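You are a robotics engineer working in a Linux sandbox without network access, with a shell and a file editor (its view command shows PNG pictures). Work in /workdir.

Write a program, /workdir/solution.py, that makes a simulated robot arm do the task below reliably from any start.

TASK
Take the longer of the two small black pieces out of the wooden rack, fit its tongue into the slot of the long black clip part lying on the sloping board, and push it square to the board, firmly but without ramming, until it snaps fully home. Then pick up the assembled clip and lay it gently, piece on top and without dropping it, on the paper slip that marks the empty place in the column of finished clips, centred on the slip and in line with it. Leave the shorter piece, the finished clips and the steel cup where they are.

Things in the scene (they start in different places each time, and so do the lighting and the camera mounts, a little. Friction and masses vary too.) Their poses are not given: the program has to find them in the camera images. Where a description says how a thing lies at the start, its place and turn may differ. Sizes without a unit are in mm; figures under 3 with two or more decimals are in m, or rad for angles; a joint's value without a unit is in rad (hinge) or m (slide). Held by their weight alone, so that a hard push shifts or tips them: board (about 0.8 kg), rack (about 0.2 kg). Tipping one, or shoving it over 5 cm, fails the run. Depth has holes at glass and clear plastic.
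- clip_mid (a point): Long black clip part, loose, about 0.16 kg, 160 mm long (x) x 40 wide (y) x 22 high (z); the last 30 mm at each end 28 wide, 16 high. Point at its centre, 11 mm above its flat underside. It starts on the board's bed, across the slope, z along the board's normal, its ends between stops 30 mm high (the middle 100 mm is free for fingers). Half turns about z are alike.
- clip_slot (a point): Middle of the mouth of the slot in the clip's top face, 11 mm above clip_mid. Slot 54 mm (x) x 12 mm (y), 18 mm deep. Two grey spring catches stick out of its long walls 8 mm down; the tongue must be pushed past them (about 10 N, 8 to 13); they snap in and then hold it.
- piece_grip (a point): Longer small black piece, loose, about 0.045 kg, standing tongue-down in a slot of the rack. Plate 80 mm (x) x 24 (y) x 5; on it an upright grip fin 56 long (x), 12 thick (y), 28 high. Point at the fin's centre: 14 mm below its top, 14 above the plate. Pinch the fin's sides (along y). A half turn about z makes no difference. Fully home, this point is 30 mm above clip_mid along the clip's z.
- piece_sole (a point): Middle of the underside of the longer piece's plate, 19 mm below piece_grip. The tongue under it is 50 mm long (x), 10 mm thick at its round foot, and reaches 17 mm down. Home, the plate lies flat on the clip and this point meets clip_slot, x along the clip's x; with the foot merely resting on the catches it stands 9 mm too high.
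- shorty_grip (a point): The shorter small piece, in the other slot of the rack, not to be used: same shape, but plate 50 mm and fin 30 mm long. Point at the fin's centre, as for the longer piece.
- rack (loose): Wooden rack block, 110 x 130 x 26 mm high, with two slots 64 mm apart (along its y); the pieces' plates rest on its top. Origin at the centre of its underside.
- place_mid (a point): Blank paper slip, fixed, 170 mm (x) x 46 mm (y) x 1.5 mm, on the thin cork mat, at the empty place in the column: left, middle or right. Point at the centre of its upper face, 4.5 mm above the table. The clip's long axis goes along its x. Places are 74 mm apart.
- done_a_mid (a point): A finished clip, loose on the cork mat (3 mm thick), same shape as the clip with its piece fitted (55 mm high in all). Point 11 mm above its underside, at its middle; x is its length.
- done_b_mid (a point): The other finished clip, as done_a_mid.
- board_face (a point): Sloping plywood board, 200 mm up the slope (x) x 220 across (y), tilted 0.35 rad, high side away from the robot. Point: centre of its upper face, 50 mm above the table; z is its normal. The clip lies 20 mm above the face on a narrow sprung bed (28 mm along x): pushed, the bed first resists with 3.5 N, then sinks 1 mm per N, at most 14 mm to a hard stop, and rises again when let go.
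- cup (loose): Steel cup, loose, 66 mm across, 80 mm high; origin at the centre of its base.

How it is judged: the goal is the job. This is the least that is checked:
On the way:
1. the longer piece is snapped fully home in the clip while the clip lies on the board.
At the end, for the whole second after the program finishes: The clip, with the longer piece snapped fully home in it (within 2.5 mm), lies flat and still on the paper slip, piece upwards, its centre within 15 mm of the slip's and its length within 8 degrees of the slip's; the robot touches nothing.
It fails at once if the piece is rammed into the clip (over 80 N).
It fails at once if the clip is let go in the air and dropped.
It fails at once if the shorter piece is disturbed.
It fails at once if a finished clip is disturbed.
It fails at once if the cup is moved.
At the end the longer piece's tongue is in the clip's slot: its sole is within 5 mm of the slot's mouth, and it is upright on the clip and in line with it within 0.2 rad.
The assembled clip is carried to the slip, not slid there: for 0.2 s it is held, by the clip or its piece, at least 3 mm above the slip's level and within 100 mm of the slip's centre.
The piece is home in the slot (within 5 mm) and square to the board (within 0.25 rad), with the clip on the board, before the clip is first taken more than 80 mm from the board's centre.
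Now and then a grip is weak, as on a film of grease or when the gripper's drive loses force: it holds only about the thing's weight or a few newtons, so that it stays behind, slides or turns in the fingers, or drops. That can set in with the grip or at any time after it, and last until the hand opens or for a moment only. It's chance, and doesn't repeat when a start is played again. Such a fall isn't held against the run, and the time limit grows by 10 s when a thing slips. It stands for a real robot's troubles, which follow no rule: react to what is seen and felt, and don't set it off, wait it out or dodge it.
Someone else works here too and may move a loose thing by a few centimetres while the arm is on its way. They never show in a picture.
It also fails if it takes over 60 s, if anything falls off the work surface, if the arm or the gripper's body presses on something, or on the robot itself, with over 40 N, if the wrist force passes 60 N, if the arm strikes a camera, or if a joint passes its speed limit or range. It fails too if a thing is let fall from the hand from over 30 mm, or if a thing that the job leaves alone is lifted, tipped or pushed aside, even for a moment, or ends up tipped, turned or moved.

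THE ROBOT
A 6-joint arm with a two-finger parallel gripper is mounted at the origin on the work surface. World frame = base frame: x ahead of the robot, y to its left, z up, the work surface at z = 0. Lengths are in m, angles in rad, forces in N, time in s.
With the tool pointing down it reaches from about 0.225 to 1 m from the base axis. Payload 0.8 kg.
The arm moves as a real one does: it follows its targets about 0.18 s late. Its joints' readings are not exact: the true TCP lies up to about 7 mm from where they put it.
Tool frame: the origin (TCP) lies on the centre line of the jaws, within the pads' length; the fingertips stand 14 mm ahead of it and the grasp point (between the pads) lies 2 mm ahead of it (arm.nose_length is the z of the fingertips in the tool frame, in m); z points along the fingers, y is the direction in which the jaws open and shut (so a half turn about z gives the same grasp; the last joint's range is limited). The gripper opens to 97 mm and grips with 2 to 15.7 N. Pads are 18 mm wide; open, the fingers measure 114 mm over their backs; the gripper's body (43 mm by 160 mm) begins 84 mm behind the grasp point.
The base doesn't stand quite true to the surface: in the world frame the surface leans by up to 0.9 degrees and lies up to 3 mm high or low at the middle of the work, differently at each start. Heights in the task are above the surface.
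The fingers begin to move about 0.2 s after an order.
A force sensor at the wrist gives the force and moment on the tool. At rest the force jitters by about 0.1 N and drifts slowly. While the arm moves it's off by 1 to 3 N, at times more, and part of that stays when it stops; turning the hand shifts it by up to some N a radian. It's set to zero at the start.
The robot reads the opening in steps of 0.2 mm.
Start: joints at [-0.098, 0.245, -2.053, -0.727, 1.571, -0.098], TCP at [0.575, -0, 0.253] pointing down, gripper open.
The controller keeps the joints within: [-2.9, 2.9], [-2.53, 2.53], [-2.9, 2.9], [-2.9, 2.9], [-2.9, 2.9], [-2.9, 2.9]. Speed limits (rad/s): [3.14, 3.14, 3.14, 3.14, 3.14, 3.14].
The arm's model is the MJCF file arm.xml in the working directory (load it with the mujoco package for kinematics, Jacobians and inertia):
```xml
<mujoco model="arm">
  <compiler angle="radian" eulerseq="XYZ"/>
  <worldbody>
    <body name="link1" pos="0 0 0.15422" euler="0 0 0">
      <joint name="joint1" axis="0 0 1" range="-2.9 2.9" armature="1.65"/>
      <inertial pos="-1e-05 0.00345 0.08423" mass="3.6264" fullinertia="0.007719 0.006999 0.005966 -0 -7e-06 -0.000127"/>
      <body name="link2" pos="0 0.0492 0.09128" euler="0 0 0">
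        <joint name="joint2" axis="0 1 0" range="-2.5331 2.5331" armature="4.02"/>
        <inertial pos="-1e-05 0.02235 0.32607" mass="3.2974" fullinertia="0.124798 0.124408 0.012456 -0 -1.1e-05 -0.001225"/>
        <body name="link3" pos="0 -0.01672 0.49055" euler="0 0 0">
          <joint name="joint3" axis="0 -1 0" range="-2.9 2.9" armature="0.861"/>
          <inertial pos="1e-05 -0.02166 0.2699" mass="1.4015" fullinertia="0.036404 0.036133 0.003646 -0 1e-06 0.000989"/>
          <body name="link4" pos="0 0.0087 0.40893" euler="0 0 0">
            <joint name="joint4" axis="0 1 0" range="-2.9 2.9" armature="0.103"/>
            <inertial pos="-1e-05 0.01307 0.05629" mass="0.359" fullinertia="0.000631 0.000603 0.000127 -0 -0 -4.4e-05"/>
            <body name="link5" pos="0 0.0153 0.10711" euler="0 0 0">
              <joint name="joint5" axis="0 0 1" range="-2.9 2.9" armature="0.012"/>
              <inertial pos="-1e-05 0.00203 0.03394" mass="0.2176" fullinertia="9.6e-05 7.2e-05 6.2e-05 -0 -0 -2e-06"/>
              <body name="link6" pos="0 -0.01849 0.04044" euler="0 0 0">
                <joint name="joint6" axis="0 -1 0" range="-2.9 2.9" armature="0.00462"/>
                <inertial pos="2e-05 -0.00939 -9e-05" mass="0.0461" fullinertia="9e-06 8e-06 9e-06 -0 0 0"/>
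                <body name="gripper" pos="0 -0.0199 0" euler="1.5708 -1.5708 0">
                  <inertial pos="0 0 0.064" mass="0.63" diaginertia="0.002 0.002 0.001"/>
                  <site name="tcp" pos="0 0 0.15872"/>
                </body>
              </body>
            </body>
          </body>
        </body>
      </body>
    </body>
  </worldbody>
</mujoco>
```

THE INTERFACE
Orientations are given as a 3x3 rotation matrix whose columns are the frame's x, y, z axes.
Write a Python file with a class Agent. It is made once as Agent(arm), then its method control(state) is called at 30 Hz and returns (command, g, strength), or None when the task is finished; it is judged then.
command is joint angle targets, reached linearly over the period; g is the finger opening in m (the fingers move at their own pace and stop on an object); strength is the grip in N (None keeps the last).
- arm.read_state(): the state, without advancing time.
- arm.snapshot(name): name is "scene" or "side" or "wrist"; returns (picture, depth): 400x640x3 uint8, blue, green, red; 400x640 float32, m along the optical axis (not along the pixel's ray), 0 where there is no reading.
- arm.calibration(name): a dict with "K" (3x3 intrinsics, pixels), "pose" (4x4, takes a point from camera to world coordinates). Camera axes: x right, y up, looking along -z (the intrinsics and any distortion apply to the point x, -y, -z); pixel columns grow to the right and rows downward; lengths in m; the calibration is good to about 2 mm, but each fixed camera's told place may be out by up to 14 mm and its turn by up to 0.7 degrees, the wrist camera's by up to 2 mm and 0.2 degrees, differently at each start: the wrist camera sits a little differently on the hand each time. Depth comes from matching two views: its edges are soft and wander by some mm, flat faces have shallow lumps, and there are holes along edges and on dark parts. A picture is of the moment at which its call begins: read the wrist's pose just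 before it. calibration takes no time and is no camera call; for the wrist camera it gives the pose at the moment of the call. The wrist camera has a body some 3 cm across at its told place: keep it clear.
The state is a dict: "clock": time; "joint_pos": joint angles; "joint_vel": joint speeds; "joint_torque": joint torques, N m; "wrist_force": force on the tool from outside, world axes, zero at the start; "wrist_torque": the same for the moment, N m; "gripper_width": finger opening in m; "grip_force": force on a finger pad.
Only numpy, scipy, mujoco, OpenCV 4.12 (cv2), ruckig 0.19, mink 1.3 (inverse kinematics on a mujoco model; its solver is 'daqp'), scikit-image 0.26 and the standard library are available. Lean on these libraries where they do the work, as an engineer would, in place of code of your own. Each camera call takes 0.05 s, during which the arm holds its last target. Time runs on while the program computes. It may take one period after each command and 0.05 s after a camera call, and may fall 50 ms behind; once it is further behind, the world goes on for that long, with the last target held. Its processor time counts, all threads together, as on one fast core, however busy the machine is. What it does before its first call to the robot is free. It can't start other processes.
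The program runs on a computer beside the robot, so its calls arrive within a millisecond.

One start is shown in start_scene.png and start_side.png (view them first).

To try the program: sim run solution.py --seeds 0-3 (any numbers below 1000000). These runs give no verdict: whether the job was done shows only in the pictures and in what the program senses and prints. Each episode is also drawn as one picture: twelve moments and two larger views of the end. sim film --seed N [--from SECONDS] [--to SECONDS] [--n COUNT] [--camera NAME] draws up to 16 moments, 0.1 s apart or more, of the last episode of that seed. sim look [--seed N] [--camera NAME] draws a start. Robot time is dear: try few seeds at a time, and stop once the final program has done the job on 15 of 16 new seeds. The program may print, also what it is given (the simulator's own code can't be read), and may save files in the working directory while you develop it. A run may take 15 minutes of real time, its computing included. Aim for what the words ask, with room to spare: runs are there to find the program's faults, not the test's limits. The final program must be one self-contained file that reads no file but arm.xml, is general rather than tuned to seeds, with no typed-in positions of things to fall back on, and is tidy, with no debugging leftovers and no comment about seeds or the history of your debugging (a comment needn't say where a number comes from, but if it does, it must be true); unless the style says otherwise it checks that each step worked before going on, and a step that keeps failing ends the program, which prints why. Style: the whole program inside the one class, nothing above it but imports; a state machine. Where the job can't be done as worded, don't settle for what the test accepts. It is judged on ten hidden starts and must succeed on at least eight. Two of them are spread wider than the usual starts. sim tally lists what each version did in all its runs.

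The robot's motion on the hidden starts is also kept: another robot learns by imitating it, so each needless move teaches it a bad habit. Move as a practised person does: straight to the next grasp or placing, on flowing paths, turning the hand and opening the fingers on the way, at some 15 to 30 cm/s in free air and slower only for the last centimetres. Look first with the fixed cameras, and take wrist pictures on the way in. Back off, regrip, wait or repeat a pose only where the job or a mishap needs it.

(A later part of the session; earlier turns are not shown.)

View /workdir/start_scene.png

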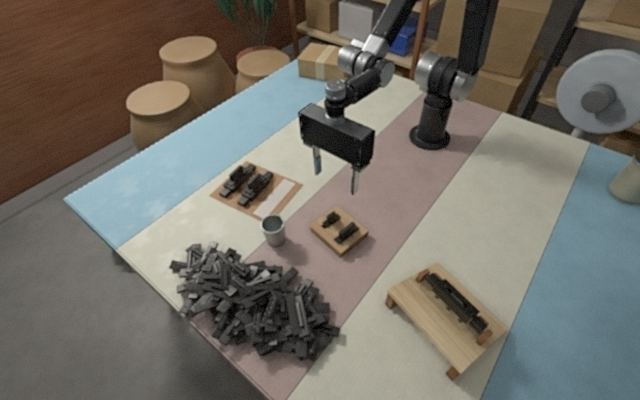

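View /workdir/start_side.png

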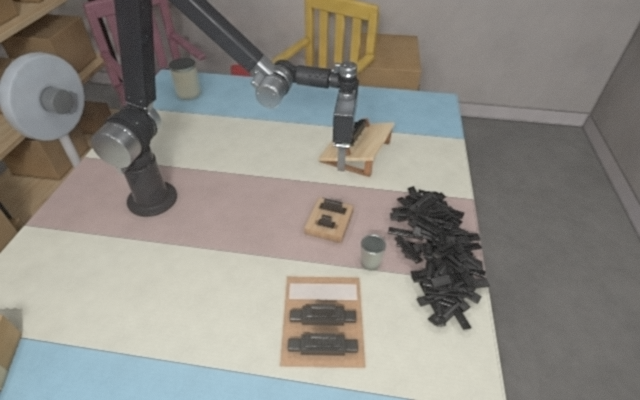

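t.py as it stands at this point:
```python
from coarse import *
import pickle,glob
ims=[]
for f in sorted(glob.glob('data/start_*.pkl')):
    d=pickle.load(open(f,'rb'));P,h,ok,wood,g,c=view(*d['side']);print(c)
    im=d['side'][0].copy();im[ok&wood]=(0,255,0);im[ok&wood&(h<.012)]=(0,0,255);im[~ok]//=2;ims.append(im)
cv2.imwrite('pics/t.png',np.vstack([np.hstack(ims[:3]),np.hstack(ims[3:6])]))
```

```bash
cd /workdir; cat > solution.py <<'E'
from collections import Counter, deque
from itertools import product
from types import SimpleNamespace

import cv2
import mink
import mujoco
import numpy as np
import ruckig
from scipy.spatial.transform import Rotation


class Agent:
    """Snaps the longer piece into the clip and lays the assembly on the paper slip."""

    PERIOD = 1 / 30
    SUBSTEP = 1 / 60
    MAX_TRIES = 5

    # Boxes are (centre, half sizes) in the thing's own frame.
    PIECE = (((0, 0, 0), (.028, .006, .014)), ((0, 0, -.0165), (.040, .012, .0025)))
    CLIP = (((0, 0, 0), (.050, .020, .011)), ((0, 0, -.003), (.080, .014, .008)))
    SLIP = (((0, 0, -.00075), (.085, .023, .00075)),)
    FIN_TOP = .014
    SOLE = .019
    RACK_TOP = .026
    BOARD_TILT = .35
    BOARD_HEIGHT = .050
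    CLIP_OVER_BOARD = .031
    GRIP_OVER_CLIP = .030
    GRIP_OVER_BASE = .041
    SLIP_TOP = .0045

    GRIP = 15.7
    OPEN = .042
    HAND_OVER_GRIP = .0035
    FAST = .22
    WOOD = .085

    def __init__(self, arm):
        cv2.setNumThreads(1)
        self.arm = arm
        self.model = mujoco.MjModel.from_xml_path("arm.xml")
        self.measured = mink.Configuration(self.model)
        self.commanded = mink.Configuration(self.model)
        self.task = mink.FrameTask("tcp", "site", position_cost=1., orientation_cost=.3)
        self.limits = [mink.ConfigurationLimit(self.model)]
        self.flip = np.diag([1., -1., -1., 1.])
        self.forces = deque(maxlen=8)
        self.tries = Counter()
        self.opening = .097
        self.anchor = self.lift = None
        self.last_look = 0.
        self.running = self.survey()

    # ------------------------------------------------------------------ state machine

    def control(self, state):
        self.state = state
        self.now = state["clock"]
        self.hand = self.hand_pose(state["joint_pos"])
        self.forces.append(np.array(state["wrist_force"]))
        if self.anchor is None:
            self.start_motion()
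        while True:
            try:
                next(self.running)
                return self.drive(), self.opening, self.GRIP
            except StopIteration as end:
                following, reason = end.value
            if reason:
                print(f"{self.now:.1f} s: {reason}")
                self.tries[following] += 1
            if following is None:
                return None
            if self.tries[following] >= self.MAX_TRIES:
                print(f"Giving up: '{following.__name__}' keeps failing ({reason}).")
                return None
            self.running = following()

    def survey(self):
        wrist = self.look("wrist")
        self.table = self.find_table(wrist)
        scene, side = self.look_fixed("scene"), self.look_fixed("side")
        self.clip = self.find_board(scene)
        self.piece = self.find_rack(scene, self.clip)
        if self.piece is None:
            self.piece = self.find_rack(side, self.clip)
        self.slip = self.find_slip(side)
        missing = [name for name in ("clip", "piece", "slip") if getattr(self, name) is None]
        if missing:
            yield from self.wait(.3)
            return self.survey, "cannot see the " + " or the ".join(missing)
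        seen = self.track_piece(wrist, self.piece)
        if seen is not None:
            self.piece = seen
        return self.fetch, None

    def fetch(self):
        self.opening = self.OPEN
        self.hold = self.shift(z=-self.HAND_OVER_GRIP)
        self.rebase(self.hand_for(self.piece))
        arrived = yield from self.approach("piece", self.track_piece, gate=.045, tolerance=.006)
        if not arrived:
            return self.survey, "lost sight of the longer piece"
        return self.grip, None

    def grip(self):
        self.set_lift(0., .10)
        deadline = self.now + 2.
        while self.offset()[2] > .006 and self.now < deadline:
            if self.offset()[2] > .02 and self.look_due(.25):
                seen = self.track_piece(self.look("wrist"), self.piece)
                if seen is not None:
                    self.piece = seen
                    self.aim(self.hand_for(seen))
            yield
        if not (yield from self.close()):
            return self.fetch, "the fingers missed the fin"
        view = self.look("wrist")
        seen = self.track_piece(view, view.hand @ self.hold)
        if seen is None:
            return self.fetch, "the piece is not between the fingers"
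        self.hold = np.linalg.inv(view.hand) @ seen
        self.check_hold(view)
        return self.carry, None

    def carry(self):
        self.set_lift(.09, self.FAST)
        while self.lift_now() < .045:
            yield
        self.clip = self.facing(self.clip, self.azimuth(self.clip) + .5)
        seat = self.shift(z=self.GRIP_OVER_CLIP)
        arrived = yield from self.approach("clip", self.track_clip, gate=.024, tolerance=.0012,
                                           seat=seat, holding=True)
        if not arrived:
            return None, "no clip"
        return self.press, None

    def press(self):
        normal = self.clip[:3, 2]
        self.set_lift(-.022, .03)
        while self.offset()[2] > .013:
            yield
        zero = np.mean(self.forces, axis=0)
        deadline = self.now + 3.
        while self.now < deadline:
            force = (self.forces[-1] - zero) @ normal
            if force > 22 or force > 14 and self.offset()[2] < -.005:
                break
            yield
        self.halt_lift()
        view = self.look("wrist")
        self.check_hold(view)
        gap = self.seat_gap(view)
        if gap is None or gap > .003:
            return None, f"not home {gap}"
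        return self.deliver, None

    def deliver(self):
        self.set_lift(.095, self.FAST)
        while self.lift_now() < .04:
            yield
        self.slip = self.facing(self.slip, self.azimuth(self.slip) + .3)
        seat = self.shift(z=self.GRIP_OVER_BASE)
        arrived = yield from self.approach("slip", self.track_slip, gate=.065, tolerance=.015,
                                           seat=seat, holding=True)
        if not arrived:
            return None, "no slip"
        return self.lay, None

    def lay(self):
        self.set_lift(.004, .15)
        while self.lift_now() > .007:
            yield
        self.set_lift(-.006, .015)
        while self.offset()[2] > .004:
            yield
        zero = np.mean(list(self.forces)[-4:], axis=0)
        deadline = self.now + 1.5
        while (self.forces[-1] - zero)[2] < 4 and self.now < deadline:
            yield
        self.halt_lift()
        self.opening = self.OPEN
        while self.state["gripper_width"] < .02:
            yield
        self.set_lift(.07, self.FAST)
        while self.offset()[2] < .06:
            yield
        self.look("wrist")
        return None, None

    # ------------------------------------------------------------------ shared steps

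    def wait(self, seconds):
        end = self.now + seconds
        while self.now < end:
            yield

    def close(self):
        self.opening = 0.
        deadline = self.now + 1.
        while self.now < deadline:
            yield
            if self.state["gripper_width"] < .0135 and self.state["grip_force"] > 12:
                break
        return .010 < self.state["gripper_width"] < .0135

    def approach(self, name, track, gate, tolerance, seat=np.eye(4), holding=False):
        fixed_at, fixed_from = -np.inf, np.inf
        self.aim(self.hand_for(getattr(self, name) @ seat))
        deadline = self.now + 7.
        while self.now < deadline:
            away = np.linalg.norm(self.offset()[:2])
            if away < .22 and self.look_due(.22):
                view = self.look("wrist")
                if holding:
                    self.check_hold(view)
                seen = track(view, getattr(self, name))
                if seen is not None:
                    setattr(self, name, seen)
                    fixed_at, fixed_from = self.now, np.linalg.norm(self.offset())
                self.aim(self.hand_for(getattr(self, name) @ seat))
            if not holding or self.anchor_left() < .05:
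                self.set_lift(gate, self.FAST if not holding else .12)
            offset = self.offset()
            if offset[2] < gate + .03 and np.linalg.norm(offset[:2]) < tolerance and fixed_from < (gate + .04 if name != "slip" else 1):
                return True
            yield
        return False

    # ------------------------------------------------------------------ motion

    def profile(self, position, speed, acceleration, jerk):
        count = len(position)
        given = ruckig.InputParameter(count)
        given.current_position = given.target_position = list(position)
        given.max_velocity, given.max_acceleration, given.max_jerk = speed, acceleration, jerk
        given.synchronization = ruckig.Synchronization.Phase
        return SimpleNamespace(given=given, result=ruckig.OutputParameter(count),
                               generator=ruckig.Ruckig(count, self.SUBSTEP))

    def start_motion(self):
        self.commanded.update(self.state["joint_pos"])
        self.anchor = self.profile(self.to_vector(self.hand, 0.), [.25] * 3 + [1.5, .7, .7],
                                   [.8] * 3 + [4., 2., 2.], [5.] * 3 + [25., 15., 15.])
        self.lift = self.profile([0.], [self.FAST], [.8], [6.])
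        self.goal = self.hand
        self.path_time = self.now

    def drive(self):
        """Advance the path to the end of this period and return its joint angles."""
        due = self.arm.read_state()["clock"] + self.PERIOD
        for _ in range(int(np.clip(round((due - self.path_time) / self.SUBSTEP), 2, 6))):
            for part in (self.anchor, self.lift):
                part.generator.update(part.given, part.result)
                part.result.pass_to_input(part.given)
        self.path_time = due
        pose = self.to_pose(self.anchor.given.current_position) @ self.shift(z=self.lift_now())
        self.task.set_target(mink.SE3.from_matrix(pose @ self.flip))
        for _ in range(3):
            step = mink.solve_ik(self.commanded, [self.task], 1., "daqp", 1e-6, limits=self.limits)
            self.commanded.integrate_inplace(step, 1.)
        return self.commanded.q

    def aim(self, pose):
        self.goal = pose
        self.anchor.given.target_position = self.to_vector(pose, self.anchor.given.current_position[3])

    def rebase(self, pose):
        """Without moving the hand, slide the anchor along the fingers to the level of a pose."""
        anchor = self.to_pose(self.anchor.given.current_position)
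        drop = anchor[2, 3] - pose[2, 3]
        self.anchor.given.current_position = self.to_vector(
            anchor @ self.shift(z=-drop), self.anchor.given.current_position[3])
        self.lift.given.current_position = self.lift.given.target_position = [self.lift_now() + drop]

    def set_lift(self, height, speed):
        self.lift.given.target_position, self.lift.given.max_velocity = [height], [speed]

    def halt_lift(self):
        self.set_lift(self.lift_now(), .05)

    def lift_now(self):
        return self.lift.given.current_position[0]

    def anchor_left(self):
        given = self.anchor.given
        return np.linalg.norm(np.subtract(given.target_position, given.current_position)[:3])

    def offset(self):
        """Where the hand is, seen from its goal."""
        return self.local(self.goal, self.hand[:3, 3])

    def hand_pose(self, joints):
        self.measured.update(joints)
        return self.measured.get_transform_frame_to_world("tcp", "site").as_matrix() @ self.flip

    def hand_for(self, piece):
        return piece @ np.linalg.inv(self.hold)

    # ------------------------------------------------------------------ geometry

    @staticmethod
    def shift(x=0., y=0., z=0., yaw=0., pitch=0.):
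        pose = np.eye(4)
        pose[:3, :3] = Rotation.from_euler("ZY", [yaw, pitch]).as_matrix()
        pose[:3, 3] = x, y, z
        return pose

    @staticmethod
    def local(pose, points):
        return (points - pose[:3, 3]) @ pose[:3, :3]

    @staticmethod
    def world(pose, points):
        return points @ pose[:3, :3].T + pose[:3, 3]

    @staticmethod
    def azimuth(pose):
        return np.arctan2(pose[1, 3], pose[0, 3])

    @staticmethod
    def leaning(normal):
        """The shortest turn that takes the z axis to a normal."""
        return Rotation.align_vectors([normal], [[0., 0., 1.]])[0]

    def to_vector(self, pose, near_yaw):
        lean = self.leaning(pose[:3, 2])
        heading = lean.inv().apply(pose[:3, 0])
        yaw = near_yaw + (np.arctan2(heading[1], heading[0]) - near_yaw + np.pi) % (2 * np.pi) - np.pi
        return [*pose[:3, 3], yaw, *lean.as_rotvec()[:2]]

    def to_pose(self, vector):
        pose = self.shift(*vector[:4])
        pose[:3, :3] = Rotation.from_rotvec([*vector[4:], 0.]).as_matrix() @ pose[:3, :3]
        return pose

    def facing(self, pose, heading):
        """Of a pose and its half turn, the one whose x axis is nearer a heading."""
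        ahead = pose[0, 0] * np.cos(heading) + pose[1, 0] * np.sin(heading)
        return pose if ahead >= 0 else pose @ self.shift(yaw=np.pi)

    def fit_plane(self, guess, points, bands):
        """Lay a frame's xy plane onto the points, keeping ever narrower bands of them."""
        points = self.local(guess, points)
        points = points[np.abs(points[:, 2]) < bands[0]]
        if len(points) < 60:
            return None
        points = points[::1 + len(points) // 3000]
        terms = np.c_[points[:, :2], np.ones(len(points))]
        plane = np.array([0., 0., np.median(points[:, 2])])
        for band in bands[1:]:
            near = np.abs(terms @ plane - points[:, 2]) < band
            if near.sum() < 40:
                return None
            plane = np.linalg.lstsq(terms[near], points[near, 2], rcond=None)[0]
        change = self.shift(z=plane[2])
        change[:3, :3] = self.leaning([-plane[0], -plane[1], 1.]).as_matrix()
        return guess @ change

    @staticmethod
    def clusters(points, cell):
        """Groups of points that touch when seen from above, largest first."""
        if not len(points):
            return []
        index = tuple(((points[:, :2] - points[:, :2].min(axis=0)) / cell).astype(int).T)
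        grid = np.zeros([i.max() + 1 for i in index], np.uint8)
        grid[index] = 1
        labels = cv2.connectedComponents(grid)[1][index]
        sizes = np.bincount(labels)
        return [points[labels == label] for label in np.argsort(-sizes) if sizes[label] >= 20]

    # ------------------------------------------------------------------ pictures

    def look_due(self, interval):
        return self.now - self.last_look >= interval

    def look(self, name):
        hand = self.hand_pose(self.arm.read_state()["joint_pos"])
        calibration = self.arm.calibration(name)
        picture, depth = self.arm.snapshot(name)
        self.last_look = self.now
        return self.make_view(picture, depth, calibration, hand, 2 if name == "wrist" else 1)

    def make_view(self, picture, depth, calibration, hand, stride):
        blue, green, red = cv2.split(picture.astype(np.float32))
        view = SimpleNamespace(hand=hand, depth=depth, K=np.array(calibration["K"]),
                               pose=np.array(calibration["pose"]) @ self.flip,
                               grey=.114 * blue + .587 * green + .299 * red,
                               warmth=(red - blue) / (red + green + blue + 20))
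        rows, columns = np.nonzero(depth[::stride, ::stride])
        rows, columns = rows * stride, columns * stride
        rays = np.c_[columns, rows, np.ones(len(rows))] @ np.linalg.inv(view.K).T
        view.points = self.world(view.pose, rays * depth[rows, columns, None])
        view.wood = (view.warmth[rows, columns] > self.WOOD) & (view.grey[rows, columns] > 55)
        view.shade = view.grey[rows, columns]
        return view

    def look_fixed(self, name):
        return self.levelled(self.look(name))

    def levelled(self, view):
        """Correct a fixed camera's pose so that its table lies on the wrist camera's."""
        x, y, z = view.points.T
        keep = (x > .15) & (x < .95) & (np.abs(y) < .65) & (np.abs(z) < .2)
        view.points, view.wood, view.shade = view.points[keep], view.wood[keep], view.shade[keep]
        change = self.table @ np.linalg.inv(self.find_table(view))
        view.pose, view.points = change @ view.pose, self.world(change, view.points)
        return view

    def project(self, view, points):
        seen = self.local(view.pose, points) @ view.K.T
        return seen[..., :2] / seen[..., 2:], seen[..., 2]

    @staticmethod
    def sample(image, pixels, method=cv2.INTER_LINEAR):
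        return cv2.remap(image, pixels.astype(np.float32), None, method)

    def plan_view(self, view, plane, reach, cell):
        """Resample a view on a square of a plane. Height is NaN where there is no depth."""
        count = round(reach / cell)
        y, x = np.mgrid[-count:count + 1, -count:count + 1] * cell
        pixels, distance = self.project(view, self.world(plane, np.dstack([x, y, 0 * x])))
        depth = self.sample(view.depth, pixels, cv2.INTER_NEAREST)
        height = self.local(plane, view.pose[:3, 3])[2] * (1 - depth / distance)
        return SimpleNamespace(height=np.where(depth > 0, height, np.nan),
                               warmth=self.sample(view.warmth, pixels),
                               grey=self.sample(view.grey, pixels))

    def match(self, evidence, cell, rectangles, rim, turns):
        """Best fit of a shape to a map that is +1 on it, -1 beside it and 0 where unknown.

        Returns the shift from the map's centre and the mean agreement inside and around the shape.
        """
        count = int(np.ceil(max(np.hypot(a + rim, b + rim) for a, b in rectangles) / cell))
        y, x = np.mgrid[-count:count + 1, -count:count + 1] * cell
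        evidence = evidence.astype(np.float32)
        best = None
        for turn in turns:
            along = np.abs(x * np.cos(turn) + y * np.sin(turn))
            across = np.abs(y * np.cos(turn) - x * np.sin(turn))
            outside = np.min([np.maximum(along - a, across - b) for a, b in rectangles], axis=0)
            inner, outer = outside <= 0, (outside > 0) & (outside <= rim)
            template = (inner / inner.sum() - outer / outer.sum()).astype(np.float32)
            _, score, _, place = cv2.minMaxLoc(cv2.matchTemplate(evidence, template, cv2.TM_CCORR))
            if best is None or score > best[0]:
                best = score, place, turn, inner, outer
        _, (column, row), turn, inner, outer = best
        patch = evidence[row:row + len(inner), column:column + len(inner)]
        centre = (np.array([column, row]) + count - len(evidence) // 2) * cell
        return self.shift(*centre, yaw=turn), patch[inner].mean(), -patch[outer].mean()

    def outline(self, view, pose, boxes):
        """Points on the visible outline of a set of boxes, and their outward directions."""
        eye = self.local(pose, view.pose[:3, 3])
        covered = np.zeros(view.depth.shape, np.uint8)
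        points, normals = [], []
        for centre, half in boxes:
            corners = np.add(centre, np.array(list(product((-1, 1), repeat=3))) * half)
            pixels = self.project(view, self.world(pose, corners))[0]
            cv2.fillConvexPoly(covered, cv2.convexHull(np.round(pixels).astype(np.int32)), 1)
            for axis, side in product((0, 1), (-1, 1)):
                run = np.arange(.003 - half[1 - axis], half[1 - axis] - .0029, .001)
                edge, normal = np.zeros((2, len(run), 3))
                edge[:, axis], edge[:, 1 - axis], normal[:, axis] = side * half[axis], run, side
                wall_shows = side * (eye[axis] - centre[axis]) > half[axis]
                edge[:, 2] = -half[2] if wall_shows else half[2]
                points.append(edge + centre)
                normals.append(normal)
        points, normals = np.vstack(points), np.vstack(normals)
        beside = self.project(view, self.world(pose, points + .002 * normals))[0]
        free = self.sample(covered, beside[None], cv2.INTER_NEAREST)[0] == 0
        return points[free], normals[free]

    def fit_outline(self, view, pose, boxes, yaw_weight=0.):
        """Refine x, y and yaw on the edges where a colourless thing meets wood or cork."""
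        for reach in (.005, .003, .0015):
            points, normals = self.outline(view, pose, boxes)
            steps = np.arange(-reach - .002, reach + .0021, .00025)
            lines = self.world(pose, points[:, None] + steps[:, None] * normals[:, None])
            pixels, distance = self.project(view, lines)
            grey, warmth = self.sample(view.grey, pixels), self.sample(view.warmth, pixels)
            depth = self.sample(view.depth, pixels, cv2.INTER_NEAREST)
            contrast = np.abs(grey[:, 10:-6] - grey[:, 6:-10])
            contrast *= (warmth[:, 16:] > self.WOOD) & (warmth[:, 16:] - warmth[:, :-16] > .03)
            peak = contrast.max(axis=1, keepdims=True)
            around = np.abs(np.arange(contrast.shape[1]) - contrast.argmax(axis=1)[:, None]) <= 3
            weights = np.maximum(contrast - .5 * peak, 0) * around + 1e-9
            error = weights @ steps[8:-8] / weights.sum(axis=1)
            hidden = ((depth > 0) & (depth < distance - .035)).any(axis=1)
            inside = ((pixels > 2) & (pixels < np.array(grey.shape[:0] + view.depth.shape[::-1]) - 3)).all(axis=(1, 2))
            good = (peak[:, 0] > 10) & inside & ~hidden
            points, normals, error = points[good], normals[good], error[good]
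            if np.abs(normals[:, :2]).sum(axis=0).min() < 8:
                return None
            terms = np.c_[normals[:, :2], points[:, 0] * normals[:, 1] - points[:, 1] * normals[:, 0]]
            weight = np.ones(len(error))
            for _ in range(6):
                change = np.linalg.solve(terms.T * weight @ terms + np.diag([.01, .01, 1e-5 + yaw_weight]),
                                         terms.T * weight @ error)
                weight = 1 / (1 + ((terms @ change - error) / (reach / 5)) ** 2)
            pose = pose @ self.shift(change[0], change[1], yaw=change[2])
        agree = np.abs(terms @ change - error) < .0008
        self.fit_info = (len(good), good.sum(), np.abs(normals[agree, :2]).sum(axis=0))
        return pose if np.abs(normals[agree, :2]).sum(axis=0).min() >= 8 and agree.mean() > .6 else None

    # ------------------------------------------------------------------ finding things

    def find_table(self, view):
        return self.fit_plane(self.shift(x=.55), view.points[~view.wood], (.05, .015, .008, .004, .003))

    def find_board(self, view):
        """The clip's rough pose, from the sloping face under it."""
        points = self.local(self.table, view.points[view.wood])
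        for group in self.clusters(points[points[:, 2] > .014], .008)[:3]:
            terms = np.c_[group[:, :2], np.ones(len(group))]
            slope = np.linalg.lstsq(terms, group[:, 2], rcond=None)[0]
            guess = self.shift(*np.median(group, axis=0), np.arctan2(slope[1], slope[0]), -self.BOARD_TILT)
            face = self.fit_plane(guess, group, (.03, .012, .007, .004))
            if face is None or abs(np.arccos(face[2, 2]) - self.BOARD_TILT) > .08:
                continue
            face = self.across_slope(self.table @ face)
            spread = self.local(face, self.world(self.table, group))
            low, high = np.percentile(spread[np.abs(spread[:, 2]) < .004, :2], [1, 99], axis=0)
            if min(high - low) > .13:
                return face @ self.shift(*(low + high) / 2, self.CLIP_OVER_BOARD)
        return None

    def across_slope(self, face):
        """Turn a sloping frame about its normal until its x axis is level."""
        up = face[:3, :3].T @ self.table[:3, 2]
        return face @ self.shift(yaw=np.arctan(-up[0] / up[1]))

    def find_rack(self, view, clip):
        """A first guess of the piece's pose: over the middle of the rack."""
        points = view.points[view.wood]
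        if clip is not None:
            points = points[np.abs(self.local(clip, points)[:, :2]).max(axis=1) > .125]
        points = self.local(self.table, points)
        for group in self.clusters(points[np.abs(points[:, 2] - self.RACK_TOP) < .007], .008):
            centre, size, angle = cv2.minAreaRect(group[:, :2].astype(np.float32))
            if min(size) > .085 and max(size) < .16:
                yaw = np.radians(angle + (90 if size[0] > size[1] else 0))
                pose = self.table @ self.shift(*centre, self.RACK_TOP + self.SOLE, yaw)
                return self.facing(pose, self.azimuth(pose))
        return None

    def paper(self, plan):
        """+1 on paper, -1 on cork, 0 on anything that stands higher."""
        evidence = np.clip((self.WOOD - plan.warmth) / .04, -1, 1)
        return np.where((np.abs(plan.height) < .009) & (plan.grey > 55), evidence, 0)

    def find_slip(self, view):
        points = self.local(self.table, view.points[view.wood])
        best, best_score = None, .9
        for group in self.clusters(points[np.abs(points[:, 2]) < .008], .016)[:3]:
            centre = cv2.minAreaRect(group[:, :2].astype(np.float32))[0]
            plane = self.table @ self.shift(*centre, self.SLIP_TOP)
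            change, inner, outer = self.match(self.paper(self.plan_view(view, plane, .23, .004)), .004,
                                              [self.SLIP[0][1][:2]], .008, np.arange(0, np.pi, .06))
            self.info = inner, outer
            if inner + outer > best_score:
                return plane @ change
        return best

    def wood_near(self, view, pose, reach):
        points = view.points[view.wood]
        return points[np.abs(self.local(pose, points)[:, :2]).max(axis=1) < reach]

    def track_piece(self, view, guess):
        rack = self.fit_plane(guess @ self.shift(z=-self.SOLE), self.wood_near(view, guess, .11),
                              (.012, .005, .003, .0015))
        if rack is None:
            return None
        top = rack @ self.shift(z=self.SOLE + self.FIN_TOP)
        height = self.plan_view(view, top, .125, .002).height
        evidence = 1. * (np.abs(height) < .005) - (height < -.008)
        spots = self.local(rack, self.wood_near(view, rack, .16))
        spots = np.round(spots[np.abs(spots[:, 2]) < .003, :2] / .002).astype(np.int32) + len(height) // 2
        over_rack = cv2.fillConvexPoly(np.zeros(height.shape, np.uint8), cv2.convexHull(spots), 1)
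        evidence[(over_rack == 0) & (evidence > 0)] = 0
        change, inner, outer = self.match(evidence, .002, [self.PIECE[0][1][:2]], .006, np.arange(-.36, .37, .06))
        self.info = inner, outer
        if inner < .6 or outer < .3:
            return None
        return self.fit_outline(view, top @ change @ self.shift(z=-self.FIN_TOP), self.PIECE)

    def track_clip(self, view, guess):
        face = self.fit_plane(guess @ self.shift(z=-self.CLIP_OVER_BOARD), self.wood_near(view, guess, .12),
                              (.025, .008, .004, .002, .0015))
        if face is None:
            return None
        top = self.across_slope(face) @ self.shift(z=self.CLIP_OVER_BOARD + .008)
        plan = self.plan_view(view, top, .17, .002)
        evidence = 1. * ((np.abs(plan.height) < .006) & (plan.warmth < self.WOOD)) - (plan.height < -.007)
        change, inner, outer = self.match(evidence, .002, [half[:2] for _, half in self.CLIP], .008, (0.,))
        self.info = inner, outer
        if inner < .15 or outer < .2:
            return None
        return self.fit_outline(view, top @ change @ self.shift(z=-.008), self.CLIP)

    def track_slip(self, view, guess):
        mat = self.fit_plane(guess @ self.shift(z=-.0015), self.wood_near(view, guess, .15),
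                             (.012, .005, .002, .0015))
        if mat is None:
            return None
        top = mat @ self.shift(z=.0015)
        change, inner, outer = self.match(self.paper(self.plan_view(view, top, .14, .002)), .002,
                                          [self.SLIP[0][1][:2]], .006, np.arange(-.08, .09, .04))
        self.info = inner, outer
        if inner < .5 or outer < .4:
            return None
        return self.fit_outline(view, top @ change, self.SLIP)

    def fin_in_hand(self, view):
        """The fin's x, z and pitch between the fingers, from the depth along its top."""
        x, y, z = self.local(view.hand, view.points[self.local(view.pose, view.points)[:, 2] < .2]).T
        strip = (np.abs(y - self.hold[1, 3]) < .0035) & (np.abs(x) < .06) & (z > -.025) & (z < .035)
        x, z = x[strip], z[strip]
        if len(x) < 60:
            return None
        best = None
        for pitch in np.arange(-.6, .61, .04):
            level = x * np.sin(pitch) + z * np.cos(pitch)
            near = np.abs(level - np.median(level[np.abs(x) < .03] if (np.abs(x) < .03).any() else level)) < .0015
            if best is None or near.sum() > best.sum():
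                best = near
        if best.sum() < 60:
            return None
        slope, level = np.polyfit(x[best], z[best], 1)
        ends = np.percentile(x[np.abs(z - slope * x - level) < .002], [.5, 99.5])
        pitch, middle = -np.arctan(slope), ends.mean()
        self.ends = ends
        return np.array([middle - self.FIN_TOP * np.sin(pitch),
                         level + slope * middle - self.FIN_TOP * np.cos(pitch), pitch])

    def check_hold(self, view):
        self.fin = self.fin_in_hand(view)

    def seat_gap(self, view):
        """How far the clip's near end lies below where it would with the piece home."""
        x, y, z = self.local(view.hand @ self.hold, view.points).T
        end = (np.abs(x - .065) < .009) & (np.abs(y) < .009)
        return None if end.sum() < 15 else .005 - self.GRIP_OVER_CLIP - np.median(z[end])
E
cat > off.py <<'E'
import pickle,glob,time,numpy as np,cv2
from solution import Agent
np.set_printoptions(precision=1,suppress=True,linewidth=190)
a=Agent(None)
def s(T): return None if T is None else np.array(a.to_vector(T,0))*1e3
def surv(d):
    t=time.process_time()
    w=a.make_view(*d['wrist'],np.eye(4),2);a.table=a.find_table(w)
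    sc,sd=[a.levelled(a.make_view(*d[n],None,1)) for n in('scene','side')]
    a.clip=a.find_board(sc);a.piece=a.find_rack(sc,a.clip);a.slip=a.find_slip(sd);i=a.info
    p=a.track_piece(w,a.piece)
    print('T %.2f'%(time.process_time()-t),'clip',s(a.clip),'rack',s(a.piece),s(a.find_rack(sd,a.clip)),'\n   slip',s(a.slip),np.array(i)*100,s(a.find_slip(sc)),'piece',s(p),np.array(a.info)*100,'sideclip',s(a.find_board(sd)))
if __name__=='__main__':
  for f in sorted(glob.glob('data/start_*')): surv(pickle.load(open(f,'rb')))
  for D in sorted(glob.glob('data/ex_*')):
    d,log=pickle.load(open(D+'/log.pkl','rb'));surv(d);a.hold=np.eye(4);a.clip=a.facing(a.clip,1.2)
    for f in sorted(glob.glob(D+'/p*.pkl')):
        tag,st,p,z,c=pickle.load(open(f,'rb'));t=time.process_time()
        v=a.make_view(p,z,c,a.hand_pose(st['joint_pos']),2)
        n='clip' if 'board' in tag else 'slip' if 'slip' in tag else 'piece'
        a.info=(0,0);a.fit_info=None
        r=getattr(a,'track_'+n)(v,getattr(a,n))
        if r is not None:setattr(a,n,r)
        if tag=='grasp':a.hold=np.linalg.inv(v.hand)@r;print('hold',s(a.hold))
        h=a.fin_in_hand(v) if st['gripper_width']<.02 else None
        print(f[-7:-4],tag,'%.0fms'%((time.process_time()-t)*1e3),s(r),np.array(a.info)*100,a.fit_info and (a.fit_info[0],int(a.fit_info[1]),a.fit_info[2]),'' if h is None else (h*1e3,a.ends*1e3))
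E
OMP_NUM_THREADS=1 OPENBLAS_NUM_THREADS=1 python off.py
```

```text
T 0.08 clip [  495.3   245.4    77.  -1802.6   -73.5  -335.9] rack [670.9  43.9  42.2 148.2   4.5  -5.2] [682.   41.3  42.3 132.    4.5  -5.2] 
   slip [ 549.2 -344.1   -0.6  120.     4.5   -5.2] [98.6 25.6] [ 549.5 -347.1   -0.7  180.     4.5   -5.2] piece [669.5   7.9  41.5 139.3   4.3  -4.7] [93.1  5.5] sideclip [ 493.7  227.7   76.9 1391.6  -57.1 -345.8]
T 0.07 clip [  554.2   239.     75.2 -1812.6   -84.5  -313.8] rack [679.4 -90.5  38.3 290.1  -1.5  22.1] [ 677.3 -102.4   38.4  291.    -1.5   22.1] 
   slip [ 555.8 -301.9    0.9 3000.    -1.5   22.1] [95.1 43.5] [ 557.8 -297.     0.8 3000.    -1.5   22.1] piece [658.4 -61.7  38.2 291.4  -0.9  21.8] [93.7 35.9] sideclip [ 548.6  223.4   75.1 1310.4  -92.9 -320.2]
T 0.07 clip [  497.3   282.1    81.4 -2066.3  -155.6  -296.5] rack [648.4 -48.2  41.7 195.    9.8   9.8] [649.5 -41.9  41.7 217.    9.8   9.8] 
   slip [ 412.6 -382.5    0.2 2940.     9.8    9.8] [98.6 32.3] None piece [655.1 -85.   40.9 204.3   9.8  10. ] [ 91.7 -47.7] sideclip [ 464.7  243.9   80.4 1209.3 -117.4 -326.9]
T 0.06 clip [ 421.7  309.9   82.3 1487.2  -20.5 -326.9] rack [578.   35.8  42.5 -15.2   7.3   6.2] [594.7  35.7  42.4 -36.9   7.3   6.2] 
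   slip [ 590.3 -211.     0.1 3120.     7.3    6.2] [92.8 46.9] [ 571.7 -209.3    0.3 3120.     7.3    6.2] piece [575.7 -12.7  41.6 -11.9   6.4   6.2] [92.9 26.7] sideclip [ 430.3  298.2   79.2 1510.9  -13.2 -336.9]
T 0.06 clip [ 547.6  379.8   79.9 1554.1    5.7 -331.1] rack [575.5  30.2  40.6  32.7  11.1   9.3] [563.8  32.6  40.8  30.3  11.1   9.3] 
   slip [ 437.5 -308.1   -2.4 3000.    11.1    9.3] [95.6 44.2] [ 448.6 -316.3   -2.5 3060.    11.1    9.3] piece [566.7  63.1  40.6   0.5  11.    7.3] [89.3  6.7] sideclip None
T 0.07 clip [ 515.6  369.1   76.4 1859.4   96.  -316.3] rack [633.3  78.2  40.2 113.5  -3.5  18.6] [630.8  73.5  40.3  75.8  -3.5  18.6] 
   slip None [ 76.5 -40.2] [ 429.8 -148.5    4.3  120.    -3.5   18.6] piece [631.3 107.3  39.7  98.4  -3.3  18.8] [95.7  9.4] sideclip None
T 0.06 clip [  554.2   239.     75.2 -1812.6   -84.5  -313.8] rack [679.4 -90.5  38.3 290.1  -1.5  22.1] [ 677.3 -102.4   38.4  291.    -1.5   22.1] 
   slip [ 555.8 -301.9    0.9 3000.    -1.5   22.1] [95.1 43.5] [ 557.8 -297.     0.8 3000.    -1.5   22.1] piece [658.4 -61.7  38.2 291.4  -0.9  21.8] [93.7 35.9] sideclip [ 548.6  223.4   75.1 1310.4  -92.9 -320.2]
p00 rack 13ms [658.3 -61.6  38.3 291.3   0.5  20. ] [84.  90.8] (239, 204, array([ 37., 161.])) 
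p01 rack 13ms [658.3 -62.   38.4 284.2  -0.5  22.6] [77.5 90.8] (228, 182, array([37., 93.])) 
p02 rack 13ms [658.2 -61.6  38.8 290.   -0.5  22.1] [75.7 92.9] (188, 154, array([ 38., 114.])) 
p03 rack 13ms [658.4 -61.8  39.5 286.3   0.1  22.8] [82.8 87. ] (188, 172, array([ 38., 128.])) 
p04 rack 14ms [658.8 -61.7  40.  287.9  -0.3  23.7] [81.7 92.9] (195, 195, array([ 23., 150.])) 
p05 rack_still 14ms [658.  -62.   40.1 287.4  -1.8  24.4] [87.6 85.7] (181, 181, array([ 19., 150.])) 
p06 rack 13ms [657.9 -62.   40.1 286.9  -1.9  24. ] [70.  98.7] (181, 181, array([ 19., 150.])) 
p07 rack 15ms [658.  -62.1  40.3 287.4  -0.5  23.7] [85.2 84. ] (183, 183, array([ 21., 152.])) 
p08 rack_still 14ms [658.  -62.1  40.4 287.5  -1.6  23.5] [74.9 99.1] (182, 182, array([ 20., 152.])) 
p09 pregrasp 14ms [658.3 -62.1  40.6 287.6  -1.   24.5] [87.6 85.3] (190, 189, array([ 20., 154.])) 
hold [-2.4  1.3 -1.3 -0.7  6.9 24.1]
p10 grasp 17ms [658.  -60.9  40.7 289.5  -0.4  24.3] [89.9 32.8] (190, 114, array([20., 73.])) (array([-1.8, -1.3, 26.9]), array([-28.9,  26.1]))
p11 lift 16ms [658.1 -61.   40.6 294.   -1.5  22.9] [90.5 32.8] (190, 113, array([19., 73.])) (array([-1.8, -1.3, 26.2]), array([-28.9,  26. ]))
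p12 lift 12ms None [ 6.5 92.9] None (array([-1.1, -1.3, 27.2]), array([-27.6,  26. ]))
p13 lift 11ms None [ 5.4 92.1] None (array([-1.2, -1.4, 26. ]), array([-27.6,  26. ]))
p14 board 11ms None [-14.8  27.3] None (array([-1.3, -1.3, 27.2]), array([-27.9,  26.1]))
p15 board 11ms None [-16.7  28.2] None (array([-1.4, -1.3, 25.3]), array([-28.1,  26.1]))
p16 board 12ms None [ 0.  21.7] None (array([-1.2, -1.4, 29.5]), array([-27.4,  25.9]))
p17 board 17ms [ 536.8  230.4   74.9 1368.6  -88.9 -316.1] [52.4 44.9] (407, 122, array([22., 73.])) (array([-1. , -1.4, 27.1]), array([-27.5,  26.3]))
p18 board 18ms None [71.1 87.3] (351, 214, array([24., 97.])) (array([-1.1, -1.3, 28.4]), array([-27.7,  26.3]))
p19 board 16ms [ 539.5  232.    74.8 1331.5  -92.7 -317.2] [47.3 63.3] (339, 182, array([ 24., 131.])) (array([-1.2, -1.4, 25.4]), array([-27.8,  26. ]))
p20 board_still 16ms [ 539.2  229.9   74.8 1334.5  -94.5 -317.6] [24.5 54.2] (339, 161, array([ 16., 137.])) (array([-1. , -1.3, 25.2]), array([-27.2,  25.9]))
p21 board_still 17ms [ 539.6  230.2   75.4 1335.3  -94.1 -317.2] [22.6 60.7] (335, 152, array([ 21., 124.])) (array([-1.2, -1.3, 27.3]), array([-27.7,  26.1]))
p22 slip 7ms None [0 0] None (array([-1. , -1.3, 26.2]), array([-27.2,  26. ]))
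p23 slip 7ms None [0 0] None (array([-0.8, -1.3, 24.9]), array([-27.1,  26.1]))
p24 slip 7ms None [0 0] None (array([-1. , -1.3, 23.1]), array([-27.5,  26.1]))
p25 slip 14ms None [ 9.  22.1] None (array([-0.9, -1.3, 24.3]), array([-27.5,  26.4]))
p26 slip 19ms [ 545.3 -302.4    1.4 3011.4   -5.    24.2] [69.9 46.3] (412, 260, array([ 41., 129.])) (array([-1.1, -1.3, 25.3]), array([-27.3,  25.9]))
p27 slip 19ms [ 545.1 -299.8    0.8 3000.6   -2.9   24.8] [91.9 59.5] (412, 364, array([ 41., 181.])) (array([-1.2, -1.3, 25.3]), array([-27.6,  25.9]))
p28 slip 20ms [ 545.  -298.7    0.5 3010.6   -0.5   23.8] [98.8 76.3] (412, 412, array([ 82., 262.])) (array([-0.8, -1.4, 26.2]), array([-26.9,  26. ]))
p29 slip 21ms [ 545.  -297.5    0.4 3007.8    0.2   23.5] [99.5 79.2] (412, 412, array([ 82., 327.])) (array([-1.1, -1.3, 26.3]), array([-27.6,  26.1]))
p30 slip 20ms [ 545.1 -296.2    0.6 3005.2    2.1   22.9] [90.8 59.3] (412, 336, array([ 62., 274.])) (array([-0.8, -1.4, 27.4]), array([-27.1,  26.3]))
p31 slip 14ms None [40.3 57.2] None (array([-0.9, -1.4, 26.1]), array([-27.1,  26. ]))
p32 slip_still 14ms None [33.3 54. ] None (array([-1.2, -1.4, 26.4]), array([-27.5,  25.8]))
T 0.09 clip [ 515.6  369.1   76.4 1859.4   96.  -316.3] rack [633.3  78.2  40.2 113.5  -3.5  18.6] [630.8  73.5  40.3  75.8  -3.5  18.6] 
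   slip None [ 76.5 -40.2] [ 429.8 -148.5    4.3  120.    -3.5   18.6] piece [631.3 107.3  39.7  98.4  -3.3  18.8] [95.7  9.4] sideclip None
p00 rack 12ms [631.3 107.3  39.7  98.   -4.1  18.3] [85.2 84.9] (179, 175, array([ 39., 130.])) 
p01 rack 15ms [631.5 107.   39.8  97.4  -3.7  18.3] [81.1 85.3] (177, 176, array([ 38., 107.])) 
p02 rack 13ms [631.9 106.7  40.2  94.4  -5.7  18.3] [85.2 82.8] (239, 239, array([ 38., 138.])) 
p03 rack 13ms [632.5 106.7  40.9  97.3  -4.5  19.1] [84.6 85.3] (239, 239, array([ 38., 198.])) 
p04 rack 13ms [633.  106.   41.5  98.9  -4.2  19.4] [79.9 87. ] (195, 195, array([ 45., 141.])) 
p05 rack_still 14ms [633.  105.9  41.6  98.5  -4.6  19.3] [79.3 86.6] (180, 180, array([ 23., 150.])) 
p06 rack 15ms [633.8 106.   41.6  99.6  -4.2  17.9] [75.7 90.3] (180, 180, array([ 29., 150.])) 
p07 rack 13ms [633.8 106.   41.8  98.3  -4.4  18.2] [79.9 90.3] (183, 183, array([ 27., 151.])) 
p08 rack_still 12ms [633.1 106.   41.9  99.1  -4.9  18.2] [82.8 85.7] (184, 181, array([ 22., 150.])) 
p09 pregrasp 13ms [633.3 106.   42.2  98.9  -4.4  18.6] [75.9 98.2] (190, 189, array([ 22., 156.])) 
hold [-1.7 -0.1 -1.9 13.5 -2.4 20.4]
p10 grasp 17ms [633.6 105.9  42.2 119.6  -4.3  18.6] [82.8 35.3] (185, 112, array([19., 69.])) (array([-1. , -1.8, 17.2]), array([-27.9,  26.3]))
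p11 lift 15ms [633.5 105.9  42.2 117.   -4.4  18.6] [91.1 37. ] (184, 111, array([19., 65.])) (array([-0.9, -1.8, 25.1]), array([-27.3,  26.3]))
p12 lift 12ms None [ 7.1 91.6] None (array([-1.1, -1.8, 24.6]), array([-27.9,  26.4]))
p13 lift 13ms None [ 6.5 94.1] None (array([-1. , -1.8, 25.8]), array([-27.7,  26.5]))
p14 board 11ms None [-3.4 40.8] None (array([-0.8, -1.8, 17.9]), array([-27.7,  26.5]))
p15 board 11ms None [12.1 27.2] None (array([-1.1, -1.8, 25.2]), array([-27.8,  26.4]))
p16 board 13ms None [10.3 49.7] None (array([-1.1, -1.8, 24.3]), array([-27.8,  26.4]))
p17 board 17ms [ 514.8  363.    75.3 1877.5   95.3 -316.2] [59.9 58.6] (379, 143, array([23., 91.])) (array([-1.1, -1.8, 25.5]), array([-27.9,  26.3]))
p18 board 17ms [ 515.7  362.4   75.2 1874.2   93.  -316.4] [63.7 65.6] (348, 175, array([ 21., 107.])) (array([-1.1, -1.8, 23.5]), array([-28. ,  26.5]))
p19 board 17ms [ 516.7  361.3   75.3 1873.6   90.7 -317. ] [46.6 68.6] (344, 238, array([ 21., 136.])) (array([-1. , -1.8, 21.7]), array([-28. ,  26.6]))
p20 board 16ms [ 517.3  361.2   75.5 1876.    89.5 -318.3] [27.4 56.2] (341, 172, array([ 15., 144.])) (array([-1.1, -1.8, 21. ]), array([-28.1,  26.4]))
p21 board_still 15ms [ 517.3  361.4   75.5 1873.9   89.  -319.2] [21.6 56.8] (347, 156, array([ 17., 125.])) (array([-1.2, -1.8, 25.6]), array([-28. ,  26.4]))
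p22 board_still 16ms [ 517.5  361.7   76.1 1876.7   89.2 -318.8] [20.8 60.9] (343, 143, array([ 15., 109.])) (array([-1.2, -1.8, 17.9]), array([-28.2,  26.3]))
Traceback (most recent call last):
  File "/workdir/off.py", line 22, in <module>
    r=getattr(a,'track_'+n)(v,getattr(a,n))
  File "/workdir/solution.py", line 604, in track_slip
    mat = self.fit_plane(guess @ self.shift(z=-.0015), self.wood_near(view, guess, .15),
                         ~~~~~~^~~~~~~~~~~~~~~~~~~~~~
ValueError: matmul: Input operand 0 does not have enough dimensions (has 0, gufunc core with signature (n?,k),(k,m?)->(n?,m?) requires 1)
```

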